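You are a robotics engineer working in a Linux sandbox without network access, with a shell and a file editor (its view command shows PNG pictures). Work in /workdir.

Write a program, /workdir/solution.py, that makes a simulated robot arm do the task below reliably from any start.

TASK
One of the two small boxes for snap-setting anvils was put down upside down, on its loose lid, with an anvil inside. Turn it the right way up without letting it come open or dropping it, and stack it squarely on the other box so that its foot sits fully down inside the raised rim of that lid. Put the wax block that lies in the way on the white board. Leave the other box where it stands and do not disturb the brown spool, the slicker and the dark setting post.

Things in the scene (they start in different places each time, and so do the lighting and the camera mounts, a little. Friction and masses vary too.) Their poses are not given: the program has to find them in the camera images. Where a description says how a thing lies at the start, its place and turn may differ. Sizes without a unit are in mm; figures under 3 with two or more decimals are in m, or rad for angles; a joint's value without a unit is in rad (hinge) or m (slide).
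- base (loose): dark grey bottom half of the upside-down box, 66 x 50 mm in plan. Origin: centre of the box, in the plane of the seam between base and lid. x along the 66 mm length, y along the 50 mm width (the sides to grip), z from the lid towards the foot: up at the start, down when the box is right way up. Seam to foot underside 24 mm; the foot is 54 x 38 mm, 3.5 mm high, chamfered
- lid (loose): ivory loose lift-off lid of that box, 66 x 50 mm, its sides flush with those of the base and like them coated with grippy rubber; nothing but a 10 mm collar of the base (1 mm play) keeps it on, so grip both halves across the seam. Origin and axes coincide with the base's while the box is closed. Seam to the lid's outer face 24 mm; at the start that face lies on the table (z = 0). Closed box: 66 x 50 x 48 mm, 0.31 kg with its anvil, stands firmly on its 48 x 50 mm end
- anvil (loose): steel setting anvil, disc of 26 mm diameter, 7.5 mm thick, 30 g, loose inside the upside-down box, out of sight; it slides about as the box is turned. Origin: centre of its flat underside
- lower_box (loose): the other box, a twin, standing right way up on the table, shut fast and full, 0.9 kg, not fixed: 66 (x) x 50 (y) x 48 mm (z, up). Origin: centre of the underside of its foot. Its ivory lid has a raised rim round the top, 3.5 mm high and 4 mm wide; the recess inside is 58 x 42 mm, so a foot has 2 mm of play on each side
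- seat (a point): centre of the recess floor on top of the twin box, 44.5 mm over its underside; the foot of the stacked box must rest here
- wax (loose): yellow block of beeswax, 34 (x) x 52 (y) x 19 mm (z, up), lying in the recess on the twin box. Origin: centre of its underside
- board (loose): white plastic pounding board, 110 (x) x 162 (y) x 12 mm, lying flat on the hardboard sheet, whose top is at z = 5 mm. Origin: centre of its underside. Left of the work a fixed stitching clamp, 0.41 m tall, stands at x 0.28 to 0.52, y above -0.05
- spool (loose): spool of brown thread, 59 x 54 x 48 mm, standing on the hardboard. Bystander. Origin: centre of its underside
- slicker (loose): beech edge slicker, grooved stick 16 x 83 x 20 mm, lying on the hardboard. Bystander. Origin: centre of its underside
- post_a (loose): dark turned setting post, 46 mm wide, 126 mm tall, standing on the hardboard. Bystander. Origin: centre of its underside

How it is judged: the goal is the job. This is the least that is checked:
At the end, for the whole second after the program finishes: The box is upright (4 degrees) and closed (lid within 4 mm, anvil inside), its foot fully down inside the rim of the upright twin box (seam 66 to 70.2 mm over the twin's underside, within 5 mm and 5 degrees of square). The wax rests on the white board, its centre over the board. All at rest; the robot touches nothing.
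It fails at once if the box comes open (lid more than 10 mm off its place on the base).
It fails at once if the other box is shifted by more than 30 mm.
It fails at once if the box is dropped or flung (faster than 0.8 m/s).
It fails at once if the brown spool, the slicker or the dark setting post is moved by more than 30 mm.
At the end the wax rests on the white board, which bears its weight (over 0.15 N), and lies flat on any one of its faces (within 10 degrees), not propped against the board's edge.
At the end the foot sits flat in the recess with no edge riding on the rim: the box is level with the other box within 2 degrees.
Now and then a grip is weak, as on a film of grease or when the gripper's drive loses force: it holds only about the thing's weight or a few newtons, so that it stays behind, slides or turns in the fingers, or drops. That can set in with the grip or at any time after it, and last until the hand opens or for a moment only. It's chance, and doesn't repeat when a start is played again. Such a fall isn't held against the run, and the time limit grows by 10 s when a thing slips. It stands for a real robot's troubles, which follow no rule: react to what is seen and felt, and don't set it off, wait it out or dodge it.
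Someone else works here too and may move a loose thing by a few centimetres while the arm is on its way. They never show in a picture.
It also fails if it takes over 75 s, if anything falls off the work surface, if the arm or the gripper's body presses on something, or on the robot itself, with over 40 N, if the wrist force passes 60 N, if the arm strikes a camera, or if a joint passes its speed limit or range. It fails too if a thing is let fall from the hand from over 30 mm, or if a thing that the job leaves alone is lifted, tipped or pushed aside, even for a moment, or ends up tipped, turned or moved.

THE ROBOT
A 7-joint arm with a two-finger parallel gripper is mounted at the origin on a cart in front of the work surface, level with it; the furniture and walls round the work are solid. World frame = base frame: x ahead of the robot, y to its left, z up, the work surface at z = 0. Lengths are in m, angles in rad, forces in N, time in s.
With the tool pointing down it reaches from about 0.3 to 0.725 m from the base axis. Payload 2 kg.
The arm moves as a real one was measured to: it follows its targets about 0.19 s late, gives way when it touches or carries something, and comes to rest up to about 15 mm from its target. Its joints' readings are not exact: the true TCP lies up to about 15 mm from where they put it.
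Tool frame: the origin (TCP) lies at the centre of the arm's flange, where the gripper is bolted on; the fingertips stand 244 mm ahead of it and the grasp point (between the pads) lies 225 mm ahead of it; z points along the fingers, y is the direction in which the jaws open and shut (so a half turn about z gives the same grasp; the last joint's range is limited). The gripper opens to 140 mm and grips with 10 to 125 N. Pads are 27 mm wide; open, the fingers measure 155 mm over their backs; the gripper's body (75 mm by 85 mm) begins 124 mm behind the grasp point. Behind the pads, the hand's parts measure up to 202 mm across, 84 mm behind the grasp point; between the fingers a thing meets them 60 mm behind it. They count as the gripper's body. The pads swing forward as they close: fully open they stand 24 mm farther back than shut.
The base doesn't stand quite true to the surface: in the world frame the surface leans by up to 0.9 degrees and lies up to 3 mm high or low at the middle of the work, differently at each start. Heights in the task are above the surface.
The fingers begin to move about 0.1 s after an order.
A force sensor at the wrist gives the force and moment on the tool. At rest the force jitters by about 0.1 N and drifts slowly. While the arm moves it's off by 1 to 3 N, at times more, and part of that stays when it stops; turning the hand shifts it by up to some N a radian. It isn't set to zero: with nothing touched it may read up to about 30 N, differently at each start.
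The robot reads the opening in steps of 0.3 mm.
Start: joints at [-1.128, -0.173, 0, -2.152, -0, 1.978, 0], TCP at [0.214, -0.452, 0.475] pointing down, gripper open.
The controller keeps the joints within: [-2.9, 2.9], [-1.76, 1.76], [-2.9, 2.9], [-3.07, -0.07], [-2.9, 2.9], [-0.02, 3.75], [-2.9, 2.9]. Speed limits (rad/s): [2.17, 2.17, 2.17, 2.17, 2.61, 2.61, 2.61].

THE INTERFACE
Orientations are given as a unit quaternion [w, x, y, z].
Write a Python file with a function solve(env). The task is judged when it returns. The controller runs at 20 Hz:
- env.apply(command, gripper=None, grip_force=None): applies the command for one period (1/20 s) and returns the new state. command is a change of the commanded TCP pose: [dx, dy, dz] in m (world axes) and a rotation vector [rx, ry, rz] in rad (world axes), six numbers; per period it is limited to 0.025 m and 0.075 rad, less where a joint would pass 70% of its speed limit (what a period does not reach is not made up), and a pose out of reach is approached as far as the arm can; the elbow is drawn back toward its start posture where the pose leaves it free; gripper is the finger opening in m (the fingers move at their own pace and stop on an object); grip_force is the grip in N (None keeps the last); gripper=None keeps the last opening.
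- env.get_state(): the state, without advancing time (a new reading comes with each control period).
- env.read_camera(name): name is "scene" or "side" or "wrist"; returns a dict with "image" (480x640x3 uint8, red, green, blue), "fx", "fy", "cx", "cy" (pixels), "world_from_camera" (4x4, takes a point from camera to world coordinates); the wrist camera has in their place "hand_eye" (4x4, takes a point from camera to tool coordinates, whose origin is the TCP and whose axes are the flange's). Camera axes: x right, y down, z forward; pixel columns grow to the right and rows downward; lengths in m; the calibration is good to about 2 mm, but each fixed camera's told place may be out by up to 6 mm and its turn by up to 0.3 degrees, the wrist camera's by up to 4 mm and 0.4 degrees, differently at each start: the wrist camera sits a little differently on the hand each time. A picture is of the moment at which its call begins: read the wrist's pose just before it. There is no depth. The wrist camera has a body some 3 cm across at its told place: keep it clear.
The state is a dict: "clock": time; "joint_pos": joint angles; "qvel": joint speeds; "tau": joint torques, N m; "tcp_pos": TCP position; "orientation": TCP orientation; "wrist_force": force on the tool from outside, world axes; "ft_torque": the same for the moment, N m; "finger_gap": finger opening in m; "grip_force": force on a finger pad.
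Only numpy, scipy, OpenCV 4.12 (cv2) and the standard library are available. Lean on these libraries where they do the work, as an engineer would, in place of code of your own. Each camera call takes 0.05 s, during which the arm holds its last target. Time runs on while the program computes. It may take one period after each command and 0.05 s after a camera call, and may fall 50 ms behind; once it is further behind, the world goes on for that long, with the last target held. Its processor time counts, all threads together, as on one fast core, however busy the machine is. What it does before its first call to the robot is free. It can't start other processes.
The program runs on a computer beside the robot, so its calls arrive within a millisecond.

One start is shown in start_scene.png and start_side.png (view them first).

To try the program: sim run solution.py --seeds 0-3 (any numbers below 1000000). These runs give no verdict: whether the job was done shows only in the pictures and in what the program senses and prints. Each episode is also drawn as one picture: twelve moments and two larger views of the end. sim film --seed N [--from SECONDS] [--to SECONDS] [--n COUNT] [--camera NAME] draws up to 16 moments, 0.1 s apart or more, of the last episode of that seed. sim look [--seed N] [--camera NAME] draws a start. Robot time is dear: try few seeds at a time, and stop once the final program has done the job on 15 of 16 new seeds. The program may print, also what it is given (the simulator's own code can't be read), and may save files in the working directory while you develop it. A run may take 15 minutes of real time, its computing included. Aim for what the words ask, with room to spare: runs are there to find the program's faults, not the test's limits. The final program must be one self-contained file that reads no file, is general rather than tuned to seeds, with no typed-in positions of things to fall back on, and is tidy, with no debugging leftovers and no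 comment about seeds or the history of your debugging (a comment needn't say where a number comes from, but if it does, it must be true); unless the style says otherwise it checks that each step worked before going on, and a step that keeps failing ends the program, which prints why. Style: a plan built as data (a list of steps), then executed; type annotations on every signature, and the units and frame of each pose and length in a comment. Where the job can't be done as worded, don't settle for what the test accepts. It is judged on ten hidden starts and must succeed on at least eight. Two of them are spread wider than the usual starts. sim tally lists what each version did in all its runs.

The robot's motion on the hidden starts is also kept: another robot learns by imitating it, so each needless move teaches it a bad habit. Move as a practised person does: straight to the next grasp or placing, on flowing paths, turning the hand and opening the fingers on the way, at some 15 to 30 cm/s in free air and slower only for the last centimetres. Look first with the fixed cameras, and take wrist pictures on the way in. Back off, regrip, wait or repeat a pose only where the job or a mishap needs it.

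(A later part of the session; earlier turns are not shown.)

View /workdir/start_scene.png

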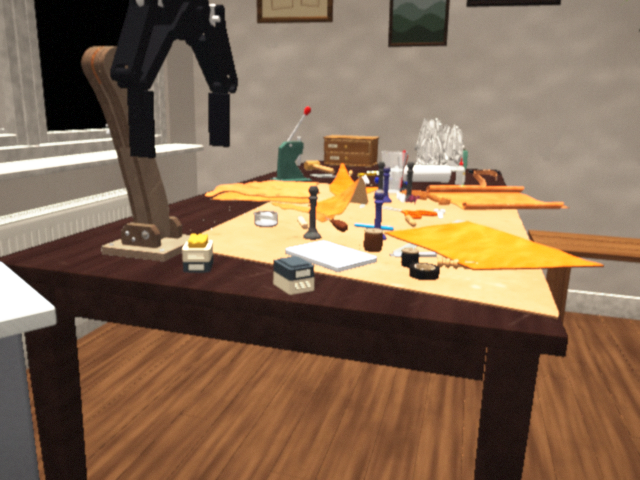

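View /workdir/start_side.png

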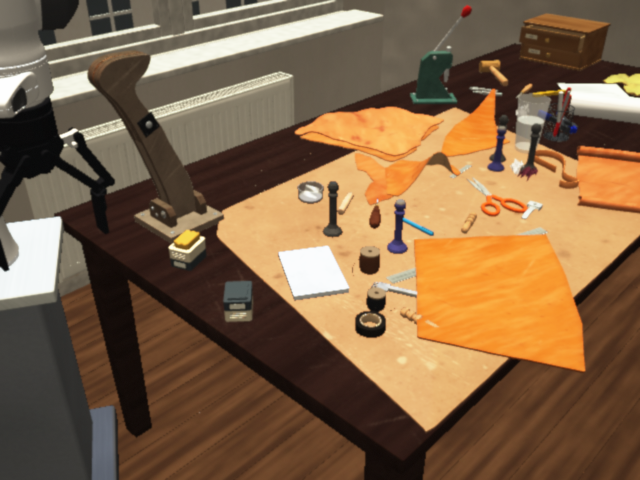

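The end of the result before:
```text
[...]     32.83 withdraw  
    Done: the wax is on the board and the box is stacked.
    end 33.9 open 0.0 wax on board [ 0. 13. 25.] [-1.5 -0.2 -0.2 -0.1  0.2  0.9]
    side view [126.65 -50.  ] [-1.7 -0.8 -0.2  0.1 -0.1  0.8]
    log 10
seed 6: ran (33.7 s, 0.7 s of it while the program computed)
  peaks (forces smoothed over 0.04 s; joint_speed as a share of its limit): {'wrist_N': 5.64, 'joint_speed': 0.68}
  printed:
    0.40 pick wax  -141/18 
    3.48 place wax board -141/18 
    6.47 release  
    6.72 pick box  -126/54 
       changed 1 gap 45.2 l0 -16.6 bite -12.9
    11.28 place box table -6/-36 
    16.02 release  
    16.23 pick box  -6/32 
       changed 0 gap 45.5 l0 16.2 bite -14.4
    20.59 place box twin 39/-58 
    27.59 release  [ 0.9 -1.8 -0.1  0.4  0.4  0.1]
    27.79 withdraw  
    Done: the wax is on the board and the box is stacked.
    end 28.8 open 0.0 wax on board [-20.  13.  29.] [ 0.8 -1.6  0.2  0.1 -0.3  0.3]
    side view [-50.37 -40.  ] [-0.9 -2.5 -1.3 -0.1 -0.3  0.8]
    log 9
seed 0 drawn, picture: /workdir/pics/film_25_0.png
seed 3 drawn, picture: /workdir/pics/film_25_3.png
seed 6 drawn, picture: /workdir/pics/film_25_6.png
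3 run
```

```bash
cd /workdir && cat > tk.py <<'EOF'
import pickle,numpy as np,sys
np.set_printoptions(precision=1,suppress=True,linewidth=220);U=np.r_[[1e3]*3,[57.3]*3]
n,a,b,s=sys.argv[1],float(sys.argv[2]),float(sys.argv[3]),int(sys.argv[4])
L=pickle.load(open(f'd/run{n}.pkl','rb'));print('log',n)
f=lambda v:' '.join('%6.1f'%x for x in v)
for k in [k for k in L['tick'] if a<k['t']<b][::s]: print('%.2f'%k['t'],f(k['ref']*U),'|',f((k['hand']-k['exp'])*U),'|',f(k['trim']*U),'|',f(k['push']),'| %.1f %.0f'%(k['gap']*1e3,k['gf']))
EOF
python3 tk.py 11 11.5 14 1; python3 tk.py 10 21.6 23 1; python3 tk.py 9 23 27.7 2; python3 tk.py 11 25.5 33.6 2
```

```text
log 11
11.53  431.6 -301.6  114.8 -123.6   53.5    0.0 |   -0.2    1.0   -2.3    0.6   -0.8    0.2 |   13.6   -4.2   -9.8    0.6    0.1   -1.7 |    1.0   -0.2   -2.5 | 72.0 0
11.57  425.7 -308.1  114.0 -124.9   54.3    0.0 |    0.0    1.5   -1.3    0.6   -0.9    0.3 |   13.6   -4.2   -9.8    0.6    0.1   -1.7 |    0.3   -0.5   -0.1 | 72.0 0
11.62  418.6 -316.1  111.2 -126.7   55.5    0.0 |    0.3    1.9   -0.1    0.5   -0.8    0.4 |   13.6   -4.2   -9.8    0.6    0.1   -1.7 |   -0.1   -1.3    1.3 | 72.0 0
11.72  412.7 -320.8  105.9 -128.0   56.4    0.0 |    0.3    1.3    1.8    0.4   -0.7    0.5 |   13.6   -4.2   -9.8    0.6    0.1   -1.7 |    0.4   -2.6    2.3 | 72.0 0
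11.78  410.1 -322.8  102.0 -128.8   56.8    0.0 |   -2.1   -1.3    0.5    0.2   -0.5    0.7 |   13.6   -4.2   -9.8    0.6    0.1   -1.7 |   -0.1   -2.5    2.3 | 72.0 0
11.82  408.4 -324.1   97.6 -129.4   57.2    0.0 |   -2.7   -3.2   -0.6    0.3   -0.6    0.9 |   13.6   -4.2   -9.8    0.6    0.1   -1.7 |   -1.6   -2.6    1.8 | 72.0 0
11.88  407.5 -324.6   93.1 -129.8   57.5    0.0 |   -2.7   -4.0   -1.6    0.4   -0.6    1.1 |   13.6   -4.2   -9.9    0.6    0.1   -1.7 |   -2.2   -2.7    0.7 | 72.0 0
11.93  406.9 -324.9   89.5 -130.1   57.7    0.0 |   -2.2   -3.6   -2.1    0.4   -0.4    1.1 |   13.6   -4.2   -9.9    0.6    0.1   -1.7 |   -1.0   -2.8    1.0 | 72.0 0
11.97  407.4 -324.0   82.6 -130.4   57.9    0.0 |   -1.2   -2.2   -1.9    0.4   -0.3    0.9 |   13.7   -4.2   -9.8    0.6    0.1   -1.7 |   -0.2   -2.1    0.1 | 72.0 0
12.07  408.6 -321.0   73.8 -130.5   58.0    0.0 |    1.0    0.6   -0.7    0.5   -0.1    0.6 |   13.7   -4.2   -9.8    0.7    0.1   -1.7 |   -0.1   -0.3   -0.3 | 72.0 0
12.12  410.0 -318.8   67.5 -130.5   58.0    0.0 |    2.0    1.6   -1.8    0.5   -0.1    0.6 |   13.7   -4.2   -9.8    0.7    0.1   -1.7 |    0.6    0.4    0.1 | 72.0 0
12.18  411.7 -316.5   60.9 -130.5   58.0    0.0 |    2.4    0.9   -1.7    0.6   -0.3    0.8 |   13.7   -4.3   -9.8    0.7    0.1   -1.7 |    0.8    0.4   -0.7 | 72.0 0
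12.22  413.1 -314.6   55.3 -130.5   58.0    0.0 |    2.1    0.0   -1.5    0.6   -0.4    0.9 |   13.6   -4.3   -9.8    0.7    0.2   -1.7 |    0.5    0.5   -1.0 | 72.0 0
12.28  414.4 -313.0   50.6 -130.5   58.0    0.0 |    1.3   -0.7   -0.8    0.6   -0.4    0.9 |   13.6   -4.3   -9.8    0.7    0.2   -1.6 |    0.4    1.5   -0.9 | 72.0 0
12.32  416.0 -311.0   44.5 -130.5   58.0    0.0 |    0.3   -0.9    0.2    0.5   -0.4    0.8 |   13.6   -4.3   -9.8    0.7    0.2   -1.6 |    0.3    2.4   -1.2 | 72.0 0
12.43  417.5 -309.1   39.9 -130.4   58.0    0.0 |   -0.8   -1.3    1.2    0.4   -0.2    0.7 |   13.6   -4.3   -9.8    0.7    0.2   -1.6 |   -0.2    2.0   -1.0 | 72.0 0
12.47  418.2 -308.2   37.5 -130.4   58.0    0.0 |   -0.5   -0.6   -0.2    0.4   -0.2    0.7 |   13.7   -4.3   -9.9    0.7    0.2   -1.6 |   -0.3    2.3    0.2 | 72.0 0
12.53  418.8 -307.5   35.5 -130.4   58.0    0.0 |   -0.1   -0.5   -1.1    0.4   -0.2    0.7 |   13.7   -4.3   -9.9    0.7    0.2   -1.6 |   -0.1    2.3    0.2 | 72.0 0
12.57  419.3 -306.9   33.8 -130.4   58.0    0.0 |    0.1    0.1   -2.1    0.4   -0.2    0.6 |   13.7   -4.4   -9.9    0.7    0.2   -1.6 |    0.3    2.4   -0.1 | 72.0 0
12.62  419.8 -306.4   32.3 -130.4   58.0    0.0 |    0.3    0.8   -2.5    0.3   -0.2    0.4 |   13.8   -4.4   -9.8    0.7    0.2   -1.6 |    0.3    1.6   -0.2 | 72.0 0
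12.68  420.4 -305.7   30.2 -130.4   58.0    0.0 |    0.3    1.3   -2.3    0.2   -0.2    0.2 |   13.7   -4.5   -9.8    0.7    0.2   -1.6 |    0.2    0.6   -0.4 | 72.0 0
12.78  421.3 -304.8   28.3 -130.4   58.0    0.0 |    0.5    0.8   -1.0    0.1   -0.2    0.1 |   13.7   -4.5   -9.7    0.8    0.2   -1.6 |    0.4    0.4    0.2 | 72.0 0
12.82  421.8 -304.3   27.0 -130.3   58.0    0.0 |    0.6    0.2   -0.7    0.1   -0.2    0.1 |   13.7   -4.6   -9.7    0.8    0.2   -1.6 |    0.5    0.2    0.1 | 72.0 0
12.88  422.3 -303.8   25.6 -130.3   58.0    0.0 |    0.6   -0.7   -0.4    0.1   -0.3    0.2 |   13.6   -4.6   -9.7    0.8    0.2   -1.6 |    0.5   -0.4    0.3 | 72.0 0
12.93  422.7 -303.3   24.3 -130.3   58.0    0.0 |    0.6   -1.3   -0.1    0.1   -0.3    0.3 |   13.6   -4.6   -9.7    0.8    0.2   -1.6 |    0.5   -1.1    0.5 | 72.0 0
12.97  422.8 -303.3   24.2 -130.3   58.0    0.0 |    0.6   -1.5    0.1    0.3   -0.3    0.5 |   13.6   -4.6   -9.8    0.8    0.2   -1.6 |    0.9   -1.4    0.6 | 72.0 0
13.03  422.8 -303.3   24.2 -130.3   58.0    0.0 |    0.6   -1.4    0.3    0.3   -0.2    0.5 |   13.6   -4.6   -9.8    0.8    0.2   -1.6 |    1.0   -1.6    0.6 | 72.0 0
13.12  423.0 -303.2   24.3 -130.3   58.0    0.0 |    0.2   -0.1   -0.4    0.2   -0.1    0.3 |   13.6   -4.6   -9.9    0.8    0.2   -1.6 |    0.6   -0.4    0.6 | 72.0 0
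13.18  423.0 -303.2   24.3 -130.3   58.0    0.0 |    0.0    0.3   -0.8    0.2   -0.1    0.2 |   13.6   -4.6   -9.9    0.9    0.2   -1.6 |    0.0   -0.4    0.7 | 72.0 0
13.22  423.0 -303.2   24.3 -130.3   58.0    0.0 |   -0.0    0.3   -1.2    0.2   -0.1    0.2 |   13.6   -4.6   -9.8    0.9    0.2   -1.6 |   -0.1   -0.5    0.4 | 72.0 0
13.28  423.0 -303.2   24.3 -130.3   58.0    0.0 |    0.1    0.1   -1.5    0.2   -0.1    0.3 |   13.6   -4.7   -9.8    0.9    0.2   -1.6 |   -0.2   -0.5   -0.0 | 61.9 0
13.32  423.0 -303.2   24.3 -130.3   58.0    0.0 |    0.2   -0.1   -1.5    0.3   -0.2    0.4 |   13.6   -4.7   -9.7    0.9    0.2   -1.6 |   -1.3   -1.7    1.1 | 49.6 5
13.38  423.0 -303.2   24.3 -130.3   58.0    0.0 |    0.2   -0.6   -0.9    0.2   -0.2    0.3 |   13.6   -4.7   -9.7    0.9    0.2   -1.6 |   -1.1   -1.3    0.9 | 45.2 99
13.43  423.0 -303.2   24.3 -130.3   58.0    0.0 |    0.1   -0.7   -0.9    0.2   -0.2    0.2 |   13.6   -4.7   -9.7    0.9    0.2   -1.6 |   -0.1    0.3   -0.5 | 45.2 99
13.47  423.0 -303.2   24.3 -130.3   58.0    0.0 |    0.1   -0.7   -0.9    0.1   -0.2    0.2 |   13.6   -4.7   -9.7    0.9    0.2   -1.6 |   -0.6   -0.1   -0.4 | 45.2 99
13.57  423.0 -303.2   25.3 -130.3   58.0    0.0 |    0.1   -0.8   -0.7    0.1   -0.2    0.1 |   13.6   -4.7   -9.7    0.9    0.2   -1.6 |   -0.4    0.5   -0.7 | 46.1 76
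13.62  423.0 -303.2   26.3 -130.3   58.0    0.0 |    0.2   -0.5   -0.7    0.1   -0.2    0.1 |   13.6   -4.7   -9.7    0.9    0.2   -1.6 |   -0.4    0.1   -1.6 | 49.3 15
13.68  422.9 -303.2   23.5 -130.3   58.0    0.0 |    0.6   -0.4   -0.1    0.2   -0.1    0.2 |   13.5   -4.7   -9.7    0.9    0.2   -1.6 |   -0.9   -0.2   -1.4 | 49.6 11
13.72  422.9 -303.3   22.5 -130.3   58.1    0.0 |    1.0   -0.2    0.5    0.3    0.0    0.3 |   13.5   -4.7   -9.7    0.9    0.2   -1.6 |   -1.1    0.4   -0.9 | 49.6 10
13.78  422.8 -303.5   21.5 -130.2   58.2    0.1 |    1.0   -0.1    1.3    0.4    0.1    0.4 |   13.4   -4.7   -9.7    0.9    0.2   -1.6 |   -3.4   -2.7    3.2 | 46.5 64
13.82  422.7 -303.8   20.0 -130.2   58.4    0.2 |    1.0   -0.4    2.2    0.4    0.1    0.5 |   13.4   -4.7   -9.8    0.9    0.2   -1.6 |   -2.7   -2.7    2.8 | 45.2 100
13.93  422.8 -303.9   19.1 -130.1   58.8    0.2 |    1.0   -0.3    3.7    0.3    0.1    0.4 |   13.4   -4.6   -9.9    0.9    0.2   -1.6 |   -0.3   -0.3    1.1 | 45.2 100
13.97  422.8 -304.0   18.2 -130.1   58.9    0.2 |    0.9   -0.2    4.3    0.1    0.2    0.3 |   13.4   -4.6  -10.1    0.9    0.2   -1.6 |   -1.1   -0.0    3.1 | 45.2 100
log 10
21.68  499.2 -369.2   62.0   20.7   36.0    0.0 |   -0.1   -3.2    0.8   -0.8   -1.0   -1.0 |   -9.0  -10.7   -9.7    0.4    0.9    1.4 |   -0.3   -0.4    0.1 | 79.9 0
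21.73  499.2 -369.2   62.0   20.7   36.0    0.0 |   -0.1   -3.2    0.7   -0.8   -1.0   -1.0 |   -8.7  -10.6   -9.9    0.4    1.0    1.4 |    0.1   -0.4    0.3 | 79.9 0
21.78  499.2 -369.2   62.1   20.7   36.0    0.0 |    0.1   -3.0    0.5   -0.8   -1.0   -1.0 |   -8.5  -10.4  -10.0    0.4    1.0    1.4 |    0.1   -0.3    0.2 | 79.9 0
21.83  499.3 -369.2   62.1   20.6   36.0    0.0 |    0.4   -2.6    0.3   -0.7   -1.0   -1.0 |   -8.3  -10.3  -10.2    0.5    1.1    1.4 |   -0.1   -0.4    0.3 | 79.9 0
21.88  499.3 -369.2   62.1   20.6   36.0    0.0 |    0.6   -2.1    0.2   -0.7   -0.9   -0.9 |   -8.1  -10.2  -10.3    0.5    1.2    1.4 |    0.0   -0.2    0.3 | 79.9 0
21.93  499.3 -369.2   62.2   20.6   36.0    0.0 |    0.6   -1.7    0.1   -0.7   -0.9   -0.9 |   -7.9  -10.1  -10.5    0.5    1.2    1.5 |    0.1    0.0    0.4 | 79.9 0
22.03  499.3 -369.2   62.2   20.6   36.0    0.0 |    0.5   -1.4    0.2   -0.6   -0.7   -0.8 |   -7.8  -10.1  -10.6    0.5    1.3    1.5 |    0.1   -0.0   -0.1 | 79.9 0
22.08  499.3 -369.2   62.2   20.6   36.0    0.0 |    0.5   -1.5    0.3   -0.6   -0.7   -0.8 |   -7.6  -10.0  -10.7    0.6    1.4    1.5 |    0.1    0.1   -0.1 | 79.9 0
22.13  499.3 -369.2   62.2   20.6   36.0    0.0 |    0.5   -1.7    0.4   -0.6   -0.7   -0.8 |   -7.5  -10.0  -10.8    0.6    1.4    1.5 |    0.1    0.1   -0.3 | 70.2 0
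22.18  499.3 -369.2   62.2   20.6   36.0    0.0 |    0.5   -1.9    0.4   -0.6   -0.7   -0.8 |   -7.4  -10.0  -10.9    0.6    1.5    1.5 |    0.0   -0.0   -0.2 | 57.5 0
22.23  499.3 -369.2   62.2   20.6   36.0    0.0 |   -0.3   -0.9    1.0   -0.6   -0.6   -0.6 |   -7.2   -9.9  -11.1    0.6    1.5    1.5 |    0.1   -0.1    1.5 | 46.8 74
22.28  499.3 -369.2   62.2   20.6   36.0    0.0 |    0.6   -0.6    1.5   -0.6   -0.7   -0.6 |   -7.2   -9.9  -11.1    0.6    1.5    1.5 |    0.2    0.2    0.6 | 45.8 99
22.33  499.3 -369.2   62.2   20.6   36.0    0.0 |    0.9   -0.4    1.3   -0.6   -0.7   -0.6 |   -7.2   -9.9  -11.1    0.6    1.5    1.5 |    0.2    1.0   -0.5 | 45.8 100
22.38  499.3 -369.2   62.2   20.6   36.0    0.0 |    0.9   -0.3    1.3   -0.5   -0.7   -0.6 |   -7.2   -9.9  -11.1    0.6    1.5    1.5 |    0.1    1.3    0.9 | 45.8 99
22.48  499.3 -369.2   63.2   20.6   36.0    0.0 |    0.9   -0.2    1.3   -0.5   -0.6   -0.6 |   -7.1   -9.9  -11.2    0.6    1.6    1.5 |    0.3    0.3    0.4 | 47.4 56
22.53  499.3 -369.2   61.4   20.6   36.0    0.0 |    0.7   -0.4    1.3   -0.5   -0.6   -0.6 |   -7.1   -9.9  -11.4    0.7    1.6    1.5 |    0.6    0.6    0.4 | 48.3 35
22.58  499.3 -369.2   60.4   20.7   36.0    0.0 |    0.6   -0.7    1.5   -0.5   -0.5   -0.6 |   -7.0   -9.9  -11.5    0.7    1.7    1.5 |    0.6    0.8   -0.4 | 48.7 33
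22.63  499.4 -369.2   59.4   20.7   36.1    0.0 |    0.4   -0.8    1.8   -0.5   -0.5   -0.6 |   -6.9   -9.9  -11.7    0.7    1.7    1.5 |    0.5    0.8   -0.5 | 48.7 32
22.68  499.5 -369.2   58.4   20.7   36.1    0.0 |    0.4   -0.8    2.4   -0.5   -0.5   -0.6 |   -6.8   -9.9  -11.9    0.7    1.7    1.5 |    0.5    0.8   -0.0 | 48.7 32
22.73  499.6 -369.2   56.9   20.7   36.2    0.1 |    0.4   -0.8    3.1   -0.5   -0.5   -0.6 |   -6.7   -9.9  -12.1    0.7    1.8    1.5 |    0.3    0.9    0.2 | 48.7 32
22.83  499.4 -369.3   55.3   20.7   36.3    0.1 |    0.3   -0.8    4.9   -0.5   -0.5   -0.6 |   -6.6   -9.9  -12.3    0.7    1.8    1.6 |    0.5    1.0    1.3 | 48.7 32
22.88  499.3 -369.3   54.3   20.7   36.3    0.1 |    0.3   -0.7    5.5   -0.5   -0.4   -0.6 |   -6.6   -9.9  -12.7    0.7    1.8    1.6 |    0.3    1.0    1.7 | 48.7 32
22.93  499.2 -369.4   53.3   20.7   36.3    0.1 |    0.2   -0.6    6.4   -0.5   -0.4   -0.7 |   -6.5   -9.9  -13.0    0.8    1.9    1.6 |    0.4    1.0    2.6 | 48.7 32
22.98  499.2 -369.4   52.3   20.7   36.3    0.1 |    0.1   -0.5    7.1   -0.5   -0.3   -0.7 |   -6.4   -9.9  -13.4    0.8    1.9    1.6 |    0.7    1.1    3.3 | 48.7 32
log 9
23.09  500.3 -429.4  114.2   36.6  -49.3   -0.9 |   -5.9   10.8    0.8   -2.5    1.4    2.6 |    3.6   -8.2   -7.1    1.8    0.2    3.0 |    0.9   -1.2    0.3 | 45.5 100
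23.19  500.8 -436.9  108.8   38.1  -52.5   -0.8 |   -6.9   10.4   -0.3   -2.7    1.1    3.6 |    3.6   -8.2   -7.1    1.8    0.1    3.0 |    0.1   -2.1   -1.1 | 45.5 100
23.29  501.3 -442.8  101.3   39.4  -54.8   -0.8 |   -5.2   13.1    2.6   -3.0    1.1    4.0 |    3.6   -8.3   -7.2    1.8    0.1    3.1 |    0.7   -0.8   -0.6 | 45.5 100
23.44  500.8 -447.5   90.6   40.2  -56.8   -0.6 |   -3.5   17.4    8.5   -3.6    1.6    4.9 |    3.6   -8.3   -7.2    1.8    0.1    3.1 |   -0.5    0.3    0.2 | 45.5 100
23.54  500.4 -448.7   86.6   40.3  -57.3   -0.4 |   -4.3   10.3    5.1   -4.3    1.5    5.2 |    3.5   -8.3   -7.2    1.8    0.1    3.1 |   -0.1   -1.9    1.4 | 45.5 100
23.64  500.2 -449.1   84.4   40.3  -57.4   -0.4 |   -4.2    6.8    2.4   -5.3    1.8    5.4 |    3.5   -8.4   -7.3    1.8    0.1    3.1 |    0.8   -1.8    1.3 | 45.5 100
23.79  499.8 -447.7   81.5   40.1  -57.4   -0.1 |   -3.6    4.8   -6.1   -5.5    1.0    5.1 |    3.5   -8.6   -7.4    1.7   -0.0    3.1 |   -0.6   -0.8   -1.5 | 45.5 100
23.89  499.7 -447.0   80.3   39.9  -57.5    0.1 |   -1.9    6.1   -5.5   -5.4    0.5    5.1 |    3.6   -9.0   -7.0    1.6   -0.3    3.2 |    0.0   -0.3   -1.9 | 45.5 100
23.99  499.7 -446.7   79.6   39.8  -57.5    0.1 |    0.6    6.0   -1.0   -4.7    0.5    4.5 |    3.5   -9.6   -6.6    1.4   -0.5    3.3 |    0.6    0.2   -2.1 | 45.5 100
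24.14  499.8 -446.2   78.8   39.7  -57.4    0.3 |    1.1    4.9    2.2   -3.3    1.0    3.6 |    3.0  -10.1   -6.9    1.2   -0.7    3.4 |    1.7    0.9   -0.4 | 45.5 100
24.24  499.9 -446.1   78.5   39.6  -57.4    0.3 |    0.0    4.3    2.7   -3.2    0.9    3.5 |    2.5  -10.5   -7.5    1.1   -1.0    3.4 |    0.8    1.4    0.5 | 45.5 100
24.34  499.9 -446.0   78.3   39.6  -57.4    0.4 |   -0.0    3.8    3.6   -3.4    0.4    3.5 |    2.1  -10.8   -8.1    1.0   -1.2    3.5 |    0.9    0.4    1.5 | 45.5 100
24.49  500.0 -445.9   78.1   39.5  -57.4    0.4 |    0.0    4.2    4.4   -3.6   -0.2    3.6 |    1.9  -11.1   -8.6    0.8   -1.3    3.5 |    0.1   -0.4    0.9 | 45.5 100
24.59  500.1 -445.9   78.1   39.5  -57.5    0.5 |   -1.6    5.1    3.4   -3.2    0.0    3.6 |    1.8  -11.3   -9.0    0.6   -1.4    3.6 |   -0.1   -0.4    0.3 | 45.5 100
24.69  500.1 -445.9   78.0   39.5  -57.5    0.5 |   -2.5    6.4    2.8   -2.7    0.2    3.5 |    1.7  -11.6   -9.4    0.4   -1.6    3.6 |   -0.7    0.6   -0.1 | 45.5 100
24.84  500.1 -445.9   77.9   39.4  -57.4    0.5 |   -0.5    5.9    4.2   -2.4    0.0    3.0 |    1.6  -11.9   -9.8    0.3   -1.7    3.6 |   -0.6    0.5   -0.1 | 45.5 100
24.94  500.2 -445.9   77.9   39.4  -57.4    0.6 |    0.3    4.8    4.9   -2.3   -0.2    2.7 |    1.3  -12.3  -10.3    0.1   -1.9    3.6 |    0.7    0.1    0.3 | 45.5 100
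25.04  500.2 -446.0   77.9   39.4  -57.4    0.6 |   -1.4    4.4    3.8   -2.2   -0.1    2.7 |    1.2  -12.5  -10.8   -0.0   -2.0    3.6 |   -0.0    0.1    0.1 | 45.5 100
25.19  500.2 -446.0   77.9   39.4  -57.4    0.6 |   -2.8    4.0    1.8   -1.9    0.2    2.5 |    1.1  -12.7  -11.1   -0.2   -2.1    3.5 |    0.2    0.4    0.3 | 45.5 100
25.29  500.2 -446.0   77.9   39.4  -57.4    0.6 |   -1.7    4.1    2.1   -1.7    0.1    2.3 |    1.1  -12.9  -11.4   -0.3   -2.2    3.5 |   -0.0    0.3    0.3 | 45.5 100
25.39  500.3 -446.0   77.9   39.3  -57.4    0.6 |   -0.9    4.4    2.3   -1.6    0.1    2.1 |    1.1  -13.1  -11.7   -0.4   -2.3    3.5 |    0.4    0.1    0.4 | 45.5 100
25.54  500.3 -446.0   77.8   39.3  -57.5    0.6 |   -1.7    4.5    1.3   -1.5    0.1    2.0 |    0.9  -13.4  -12.0   -0.5   -2.4    3.5 |   -0.0    0.1   -0.3 | 45.5 100
25.64  500.3 -446.0   77.8   39.3  -57.5    0.6 |   -2.3    4.1    1.5   -1.5    0.1    1.9 |    0.9  -13.7  -12.2   -0.6   -2.5    3.5 |   -0.4    0.0   -0.6 | 45.5 100
25.74  500.3 -446.0   77.8   39.3  -57.5    0.6 |   -2.2    3.7    1.9   -1.3    0.1    1.7 |    1.0  -13.9  -12.4   -0.7   -2.6    3.4 |   -0.2    0.1   -0.2 | 45.5 100
25.89  500.3 -446.0   77.8   39.3  -57.5    0.6 |   -1.4    3.5    1.8   -1.0    0.1    1.4 |    1.0  -14.2  -12.7   -0.7   -2.6    3.4 |    0.2   -0.1   -0.2 | 45.5 100
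25.99  500.4 -446.0   77.8   39.3  -57.5    0.6 |   -1.2    3.6    1.4   -0.9    0.1    1.3 |    1.0  -14.4  -12.9   -0.8   -2.7    3.4 |   -0.1   -0.2   -0.1 | 45.5 100
26.09  500.4 -446.0   77.8   39.3  -57.5    0.6 |   -1.3    3.4    1.0   -0.8    0.1    1.2 |    0.9  -14.6  -13.1   -0.9   -2.8    3.4 |   -0.2   -0.2   -0.1 | 45.5 100
26.24  500.5 -446.0   77.8   39.2  -57.5    0.7 |   -1.3    2.7    1.0   -0.6    0.1    1.0 |    0.9  -14.8  -13.2   -0.9   -2.8    3.3 |    0.0   -0.4   -0.2 | 45.5 100
26.34  500.5 -446.0   77.7   39.2  -57.5    0.7 |   -1.3    2.4    1.2   -0.5    0.0    0.9 |    1.0  -15.0  -13.3   -1.0   -2.9    3.3 |   -0.1   -0.2   -0.3 | 45.5 100
26.44  500.5 -446.0   77.7   39.2  -57.5    0.7 |   -1.2    2.3    1.2   -0.4    0.0    0.7 |    1.0  -15.1  -13.5   -1.0   -2.9    3.3 |   -0.1   -0.1   -0.4 | 45.5 100
26.59  500.6 -445.9   77.7   39.2  -57.5    0.7 |   -0.7    2.0    0.9   -0.2    0.0    0.5 |    1.0  -15.2  -13.6   -1.0   -2.9    3.3 |   -0.0   -0.0   -0.0 | 45.5 100
26.69  500.6 -445.9   76.0   39.2  -57.5    0.7 |   -0.7    1.9    0.8   -0.2    0.0    0.5 |    0.9  -15.4  -13.8   -1.0   -2.9    3.2 |    0.2    0.4    0.1 | 45.5 100
26.79  500.6 -445.9   74.0   39.1  -57.5    0.7 |   -0.8    1.6    1.0   -0.1    0.0    0.4 |    0.9  -15.4  -13.9   -1.1   -3.0    3.2 |    0.1    0.3    0.7 | 45.5 100
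26.94  500.6 -445.9   71.0   39.1  -57.5    0.7 |   -0.9    1.4    1.2   -0.2    0.1    0.5 |    0.9  -15.5  -14.0   -1.1   -3.0    3.2 |    0.2   -0.1    0.1 | 45.5 100
27.04  500.6 -445.9   69.0   39.1  -57.5    0.7 |   -0.8    1.7    0.6   -0.4    0.0    0.6 |    0.9  -15.6  -14.1   -1.1   -3.0    3.2 |   -0.0   -0.0    0.1 | 45.5 100
27.14  500.6 -445.9   67.0   39.1  -57.5    0.7 |   -0.6    1.9    0.5   -0.6    0.0    0.8 |    1.0  -15.7  -14.2   -1.1   -3.0    3.2 |    0.2   -0.1    0.1 | 45.5 100
27.29  500.6 -446.0   64.0   39.2  -57.5    0.7 |   -0.6    1.8    2.5   -0.7   -0.1    0.8 |    1.0  -15.8  -14.3   -1.2   -3.1    3.2 |   -0.6   -0.2    1.7 | 45.5 100
27.39  500.5 -446.0   62.0   39.2  -57.5    0.7 |   -0.6    1.8    4.1   -0.8   -0.2    0.8 |    1.0  -15.9  -14.5   -1.2   -3.1    3.2 |   -0.5   -0.5    2.5 | 45.5 100
27.49  500.5 -446.0   60.0   39.2  -57.5    0.6 |   -0.6    1.8    6.0   -0.8   -0.3    0.8 |    1.0  -16.0  -14.9   -1.3   -3.1    3.2 |   -1.0   -0.3    4.0 | 45.5 100
27.64  500.6 -446.0   63.7   39.2  -57.5    0.7 |   -0.6    1.8    6.0   -0.7   -0.5    0.8 |    1.0  -16.0  -14.9   -1.3   -3.1    3.2 |   -1.1    0.1    4.7 | 45.5 100
log 11
25.57  562.0 -427.3   89.5 -100.0  -49.2    0.1 |   -2.0    3.5   -4.0    0.6    1.3   -0.9 |   16.2   -3.1   -5.5    0.3   -0.1   -1.6 |    1.3   -0.8   -1.7 | 45.8 99
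25.68  562.4 -427.0   88.0 -100.0  -49.2    0.1 |   -1.4    2.0   -2.4    0.6    0.9   -0.8 |   16.2   -3.1   -5.5    0.2   -0.1   -1.6 |   -0.5    0.0   -0.4 | 45.8 100
25.77  562.5 -426.8   87.1 -100.0  -49.2    0.1 |   -2.2    1.5   -2.2    0.6    0.7   -0.9 |   16.3   -3.0   -5.5    0.1   -0.1   -1.6 |   -0.7    0.7    0.3 | 45.8 100
25.93  562.5 -426.6   86.2 -100.0  -49.0    0.1 |   -2.6    1.5   -0.5    0.6    0.4   -1.0 |   16.4   -2.9   -5.5    0.1   -0.2   -1.6 |   -0.7    0.5    0.9 | 45.8 100
26.02  562.5 -426.4   85.9 -100.0  -48.9    0.2 |   -2.7    1.3    0.5    0.6    0.2   -1.0 |   16.4   -3.0   -5.6    0.0   -0.3   -1.6 |   -0.6    0.4    1.5 | 45.8 100
26.12  562.6 -426.4   85.7 -100.1  -48.9    0.2 |   -3.2    0.7    1.0    0.6    0.0   -1.1 |   16.5   -3.0   -5.7   -0.0   -0.4   -1.6 |    0.4   -0.1    1.6 | 45.8 100
26.27  562.6 -426.3   85.6 -100.1  -48.8    0.2 |   -4.0   -0.7    1.6    0.6   -0.3   -1.2 |   16.6   -3.0   -5.8   -0.0   -0.4   -1.5 |   -0.4   -0.5   -0.3 | 45.8 99
26.38  562.6 -426.2   85.5 -100.1  -48.8    0.2 |   -3.7   -0.8    1.4    0.6   -0.4   -1.1 |   16.8   -3.0   -5.9   -0.0   -0.5   -1.5 |    0.2   -0.8   -0.7 | 45.8 100
26.48  562.6 -426.2   85.5 -100.1  -48.8    0.2 |   -3.7    0.1    0.7    0.3   -0.2   -1.0 |   16.9   -3.0   -5.9    0.0   -0.6   -1.5 |    0.4   -1.2   -0.2 | 45.8 100
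26.62  562.5 -426.2   85.5 -100.1  -48.7    0.2 |   -3.5   -0.4    0.9    0.1   -0.2   -0.7 |   17.0   -2.9   -5.9    0.0   -0.7   -1.4 |   -0.1   -0.2    0.6 | 45.8 100
26.73  562.5 -426.2   85.4 -100.1  -48.7    0.2 |   -3.4   -0.3    1.2   -0.0   -0.2   -0.7 |   17.1   -2.9   -6.0    0.0   -0.8   -1.4 |   -0.3   -0.2    0.3 | 45.8 100
26.82  562.5 -426.2   85.4 -100.1  -48.7    0.2 |   -3.3   -0.0    1.1   -0.2   -0.2   -0.5 |   17.1   -2.9   -6.0    0.1   -0.8   -1.3 |   -0.7   -0.4    0.4 | 45.8 100
26.98  562.5 -426.2   85.5 -100.1  -48.6    0.2 |   -3.0   -0.5    1.2   -0.3   -0.2   -0.4 |   17.2   -2.9   -6.1    0.1   -0.9   -1.2 |   -0.8    0.4    0.7 | 45.8 100
27.07  562.5 -426.2   85.5 -100.1  -48.6    0.2 |   -2.3    0.1    0.6   -0.1   -0.1   -0.4 |   17.3   -2.8   -6.2    0.1   -0.9   -1.1 |    0.5   -0.3   -0.7 | 45.8 100
27.18  562.5 -426.2   85.5 -100.1  -48.6    0.2 |   -2.5    0.7    0.0    0.4    0.1   -0.8 |   17.3   -2.9   -6.2    0.1   -0.9   -1.1 |    0.7    0.1   -0.2 | 45.8 100
27.32  562.5 -426.2   85.4 -100.2  -48.5    0.2 |   -2.2   -0.0    0.7    0.4   -0.0   -0.7 |   17.4   -2.9   -6.2    0.1   -1.0   -1.1 |    1.0    0.8   -0.5 | 45.8 100
27.43  562.4 -426.3   85.4 -100.2  -48.5    0.3 |   -2.0    0.0    0.9    0.3   -0.0   -0.7 |   17.5   -2.8   -6.3    0.1   -1.0   -1.1 |    0.8    0.4   -0.6 | 45.8 100
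27.52  562.4 -426.3   85.4 -100.2  -48.5    0.3 |   -2.0    0.5    0.6    0.2    0.0   -0.5 |   17.5   -2.8   -6.4    0.1   -1.1   -1.0 |    0.7    0.4   -0.1 | 45.8 100
27.68  562.4 -426.3   85.4 -100.2  -48.5    0.2 |   -1.9    0.3    0.8   -0.0    0.0   -0.4 |   17.6   -2.8   -6.5    0.1   -1.1   -1.0 |   -0.4    0.3   -0.0 | 45.8 100
27.77  562.4 -426.3   85.4 -100.2  -48.4    0.2 |   -1.9    0.4    0.7   -0.1    0.0   -0.3 |   17.6   -2.8   -6.6    0.0   -1.2   -1.0 |   -0.6    0.2    0.2 | 45.8 100
27.88  562.4 -426.3   85.4 -100.2  -48.4    0.2 |   -1.8    0.4    0.6   -0.1    0.0   -0.3 |   17.7   -2.8   -6.7    0.0   -1.2   -0.9 |   -0.7   -0.1    0.3 | 45.8 100
28.02  562.4 -426.2   83.9 -100.2  -48.4    0.2 |   -1.6    0.1    0.7   -0.0   -0.1   -0.2 |   17.7   -2.8   -6.8    0.0   -1.2   -0.9 |   -0.7    0.3    0.0 | 45.8 100
28.12  562.4 -426.2   82.0 -100.2  -48.4    0.2 |   -0.9    0.0    0.8    0.1   -0.1   -0.2 |   17.8   -2.8   -6.8    0.0   -1.2   -0.9 |   -0.2    0.5    0.4 | 45.8 100
28.23  562.4 -426.2   80.0 -100.2  -48.4    0.2 |   -0.9    0.0    1.1    0.2   -0.2   -0.3 |   17.8   -2.9   -6.9    0.1   -1.2   -0.9 |   -0.2    0.8    0.6 | 45.8 100
28.38  562.4 -426.2   76.9 -100.2  -48.4    0.3 |   -0.7    0.5    2.7    0.0   -0.1   -0.2 |   17.9   -2.9   -7.0    0.1   -1.3   -0.9 |    0.3    0.9    2.0 | 45.8 100
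28.48  562.4 -426.2   74.9 -100.2  -48.4    0.3 |   -0.5    0.5    3.5    0.1   -0.1   -0.3 |   17.8   -3.0   -7.3    0.1   -1.3   -0.9 |   -0.4    1.4    2.5 | 45.8 100
28.57  562.4 -426.2   72.9 -100.1  -48.4    0.3 |   -0.2    0.4    4.0    0.2   -0.2   -0.3 |   17.8   -3.1   -7.6    0.1   -1.3   -0.8 |   -0.2    1.7    2.3 | 45.8 100
28.73  562.4 -426.3   69.9 -100.1  -48.4    0.2 |   -0.0    0.7    5.8    0.2   -0.5   -0.3 |   17.7   -3.2   -8.0    0.1   -1.3   -0.8 |   -1.6    3.1    5.1 | 45.8 100
28.88  562.4 -426.2   72.8 -100.2  -48.4    0.3 |   -0.0    0.7    5.8    0.2   -0.6   -0.3 |   17.6   -3.3   -8.2    0.1   -1.4   -0.8 |   -1.7    3.7    4.6 | 45.8 100
28.98  562.4 -426.2   73.2 -100.2  -48.4    0.3 |   -0.1    0.8    5.9    0.1   -0.5   -0.3 |   17.5   -3.6   -8.7    0.2   -1.4   -0.8 |   -1.0    3.4    4.1 | 45.8 100
29.07  562.4 -426.2   75.1 -100.1  -48.4    0.3 |   -0.2    0.9    5.9    0.0   -0.5   -0.3 |   17.4   -3.8   -9.2    0.3   -1.4   -0.8 |   -0.3    2.9    5.7 | 45.8 100
29.23  562.4 -426.2   74.1 -100.1  -48.4    0.3 |   -0.2    0.7    5.2    0.1   -0.2   -0.3 |   17.4   -3.9   -9.5    0.3   -1.4   -0.8 |    0.4   -0.4    1.4 | 45.8 100
29.38  562.4 -426.2   73.4 -100.1  -48.4    0.3 |   -0.2    0.4    5.2    0.2    0.1   -0.3 |   17.3   -4.0  -10.1    0.3   -1.5   -0.8 |    0.9   -0.7    0.8 | 45.8 100
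29.48  562.4 -426.2   74.7 -100.1  -48.4    0.3 |   -0.3    0.6    5.5    0.2   -0.0   -0.3 |   17.2   -4.0  -10.8    0.3   -1.5   -0.8 |    1.3   -1.6   -0.7 | 45.8 100
29.57  562.4 -426.4   78.6 -100.1  -48.4    0.2 |   -0.4    0.8    5.0    0.0   -0.2   -0.1 |   17.1   -4.1  -11.4    0.3   -1.5   -0.8 |    0.3   -1.6   -1.6 | 45.8 100
29.73  562.1 -427.5   83.5 -100.1  -48.4    0.2 |   -0.4    0.9    2.1   -0.0   -0.2   -0.1 |   17.1   -4.2  -11.7    0.3   -1.5   -0.8 |    0.5   -1.6   -3.0 | 45.8 100
29.82  561.9 -428.6   85.3 -100.0  -48.4    0.2 |   -0.4    1.4   -1.2    0.1   -0.1   -0.2 |   17.1   -4.3  -11.7    0.3   -1.5   -0.8 |    0.8   -1.1   -3.7 | 45.8 100
29.93  561.9 -428.7   85.2 -100.0  -48.4    0.2 |   -0.2    2.2   -3.5    0.3    0.1   -0.3 |   17.1   -4.5  -11.5    0.3   -1.5   -0.8 |    0.9   -0.5   -3.7 | 45.8 100
30.07  561.8 -428.8   85.2 -100.0  -48.4    0.2 |   -0.1    2.3   -3.5    0.3    0.3   -0.3 |   17.1   -4.7  -11.2    0.3   -1.6   -0.8 |    0.6   -1.2   -3.7 | 45.8 100
30.18  561.8 -428.8   85.2 -100.0  -48.4    0.2 |    0.0    2.2   -3.4    0.2    0.3   -0.3 |   17.1   -4.9  -10.9    0.2   -1.6   -0.8 |    0.1    0.3   -3.1 | 45.8 100
30.27  561.8 -428.8   85.2 -100.0  -48.4    0.2 |    0.1    1.9   -3.1    0.2    0.2   -0.2 |   17.0   -5.0  -10.6    0.2   -1.6   -0.8 |   -0.2    1.0   -2.6 | 45.8 100
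30.43  561.8 -428.9   85.3 -100.0  -48.3    0.2 |    0.1    2.1   -2.8    0.4    0.1   -0.3 |   17.0   -5.2  -10.3    0.2   -1.6   -0.8 |   -0.4    1.0   -2.0 | 45.8 100
30.52  561.8 -429.0   85.4 -100.0  -48.3    0.2 |    0.0    2.3   -3.0    0.3    0.1   -0.3 |   17.0   -5.4  -10.0    0.2   -1.6   -0.8 |   -0.4    0.2   -1.2 | 45.8 100
30.62  561.8 -429.0   85.4 -100.0  -48.3    0.2 |   -0.0    2.5   -3.3    0.2    0.2   -0.2 |   17.0   -5.7   -9.7    0.1   -1.7   -0.8 |    0.2   -0.9   -1.2 | 45.8 100
30.77  561.8 -429.0   85.4 -100.1  -48.3    0.2 |   -0.0    2.4   -3.3    0.2    0.3   -0.2 |   17.0   -5.9   -9.4    0.1   -1.7   -0.8 |    0.4   -0.3   -0.1 | 45.8 100
30.88  561.8 -429.0   85.4 -100.1  -48.3    0.2 |   -0.1    2.2   -3.0    0.2    0.2   -0.2 |   17.0   -6.1   -9.1    0.1   -1.7   -0.8 |    0.6    0.0    0.3 | 45.8 100
30.98  561.8 -429.0   85.4 -100.1  -48.3    0.2 |    0.1    1.9   -2.3    0.3    0.1   -0.2 |   16.9   -6.2   -8.8    0.0   -1.7   -0.8 |    0.0    0.1    0.4 | 45.8 100
31.12  561.8 -429.1   85.4 -100.0  -48.3    0.2 |    0.2    1.5   -1.4    0.3   -0.0   -0.2 |   16.9   -6.4   -8.6    0.0   -1.7   -0.8 |   -0.8    0.8    0.4 | 45.8 100
31.23  561.8 -429.2   85.4 -100.0  -48.3    0.1 |    0.1    1.8   -1.7    0.2    0.0   -0.2 |   16.9   -6.6   -8.4    0.0   -1.7   -0.9 |   -0.1    0.9   -0.1 | 45.8 100
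31.32  561.8 -429.2   85.4 -100.0  -48.3    0.1 |    0.1    2.0   -1.8    0.1    0.2   -0.2 |   16.8   -6.8   -8.2    0.0   -1.7   -0.9 |    0.2   -0.6   -0.7 | 45.8 100
31.48  561.8 -429.2   85.4 -100.0  -48.3    0.2 |    0.2    1.7   -1.7    0.1    0.2   -0.2 |   16.8   -7.0   -8.1    0.0   -1.8   -0.9 |   -0.2   -0.1   -0.1 | 45.8 100
31.57  561.8 -429.2   85.4 -100.0  -48.3    0.2 |    0.3    1.3   -1.4    0.1    0.2   -0.1 |   16.7   -7.1   -8.0   -0.0   -1.8   -0.9 |   -0.3    0.3   -0.1 | 45.8 100
31.68  561.8 -429.2   83.9 -100.0  -48.3    0.2 |    0.2    0.8   -1.1    0.1    0.1   -0.1 |   16.7   -7.2   -7.9   -0.0   -1.8   -0.9 |   -0.4    0.6    0.3 | 45.8 100
31.82  561.8 -429.4   81.6 -100.0  -48.3    0.1 |    0.2    1.3   -0.7    0.1    0.1   -0.0 |   16.7   -7.3   -7.8   -0.1   -1.8   -0.9 |   -0.4    1.0    0.5 | 45.8 100
31.93  561.8 -429.4   79.7 -100.0  -48.3    0.1 |    0.1    1.5    0.6   -0.0    0.1    0.0 |   16.7   -7.4   -7.8   -0.1   -1.8   -0.9 |   -0.6    0.9    0.7 | 45.8 100
32.02  561.8 -429.4   77.3 -100.0  -48.3    0.1 |    0.0    1.4    1.5   -0.0    0.1    0.1 |   16.7   -7.6   -7.9   -0.1   -1.8   -0.9 |   -0.3    0.9    1.5 | 45.8 100
32.17  561.7 -429.6   74.9 -100.0  -48.2    0.1 |    0.1    0.8    2.9   -0.1    0.0    0.1 |   16.7   -7.7   -8.1   -0.1   -1.8   -0.9 |   -0.3    0.7    3.2 | 45.8 100
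32.27  561.8 -429.5   77.5 -100.0  -48.2    0.1 |    0.1    1.0    3.7   -0.1   -0.1    0.1 |   16.7   -7.7   -8.3   -0.1   -1.8   -0.9 |   -1.1    2.2    5.0 | 45.8 100
32.42  561.8 -429.5   76.2 -100.0  -48.2    0.1 |    0.1    1.0    3.7   -0.0   -0.1    0.0 |   16.7   -7.9   -8.7   -0.1   -1.7   -0.9 |   -1.3    1.8    4.2 | 45.8 100
32.52  561.8 -429.5   76.1 -100.0  -48.2    0.1 |    0.1    1.0    4.3   -0.0   -0.1    0.0 |   16.7   -8.1   -9.1   -0.1   -1.7   -0.9 |   -1.1    2.2    4.3 | 45.8 100
32.62  561.8 -429.4   77.5 -100.0  -48.2    0.1 |    0.0    1.1    4.7   -0.1   -0.1    0.1 |   16.7   -8.2   -9.6   -0.0   -1.7   -0.9 |   -0.9    2.0    3.3 | 45.8 100
32.77  561.9 -428.6   79.5 -100.0  -48.1    0.1 |    0.1    1.6    3.6   -0.3    0.0    0.2 |   16.7   -8.4  -10.1   -0.0   -1.7   -0.9 |    1.1   -0.6    0.0 | 45.8 100
32.88  562.1 -427.9   78.9 -100.0  -48.1    0.2 |    0.1    1.4    2.1   -0.2    0.0    0.1 |   16.7   -8.5  -10.5   -0.0   -1.7   -0.8 |    1.0   -1.3   -0.8 | 45.8 100
32.98  562.1 -427.9   76.4 -100.0  -48.1    0.2 |   -0.0    0.7    1.7   -0.2    0.0    0.1 |   16.7   -8.7  -10.7   -0.0   -1.7   -0.8 |    0.4   -1.2   -0.7 | 45.8 100
33.12  562.1 -427.9   73.9  -99.9  -48.1    0.1 |   -0.1   -0.1    3.5   -0.2   -0.1    0.1 |   16.7   -8.7  -11.0   -0.0   -1.7   -0.8 |    0.1    0.3    0.6 | 45.8 100
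33.23  562.1 -427.8   71.9  -99.9  -48.1    0.1 |    0.0    0.3    5.0   -0.1   -0.1    0.0 |   16.7   -8.7  -11.4   -0.0   -1.7   -0.8 |   -0.4    1.0    1.7 | 45.8 100
33.33  562.1 -427.8   69.3  -99.9  -48.2    0.1 |    0.3    0.9    5.9   -0.1   -0.2    0.1 |   16.6   -8.8  -11.9   -0.0   -1.7   -0.8 |   -0.4    2.3    3.9 | 45.8 101
33.52  562.1 -427.9   72.5  -99.9  -48.1    0.1 |    0.4    0.8    6.8   -0.3   -0.4    0.2 |   16.6   -8.8  -11.9   -0.0   -1.7   -0.8 |   -0.8    2.5    4.5 | 45.8 100
```

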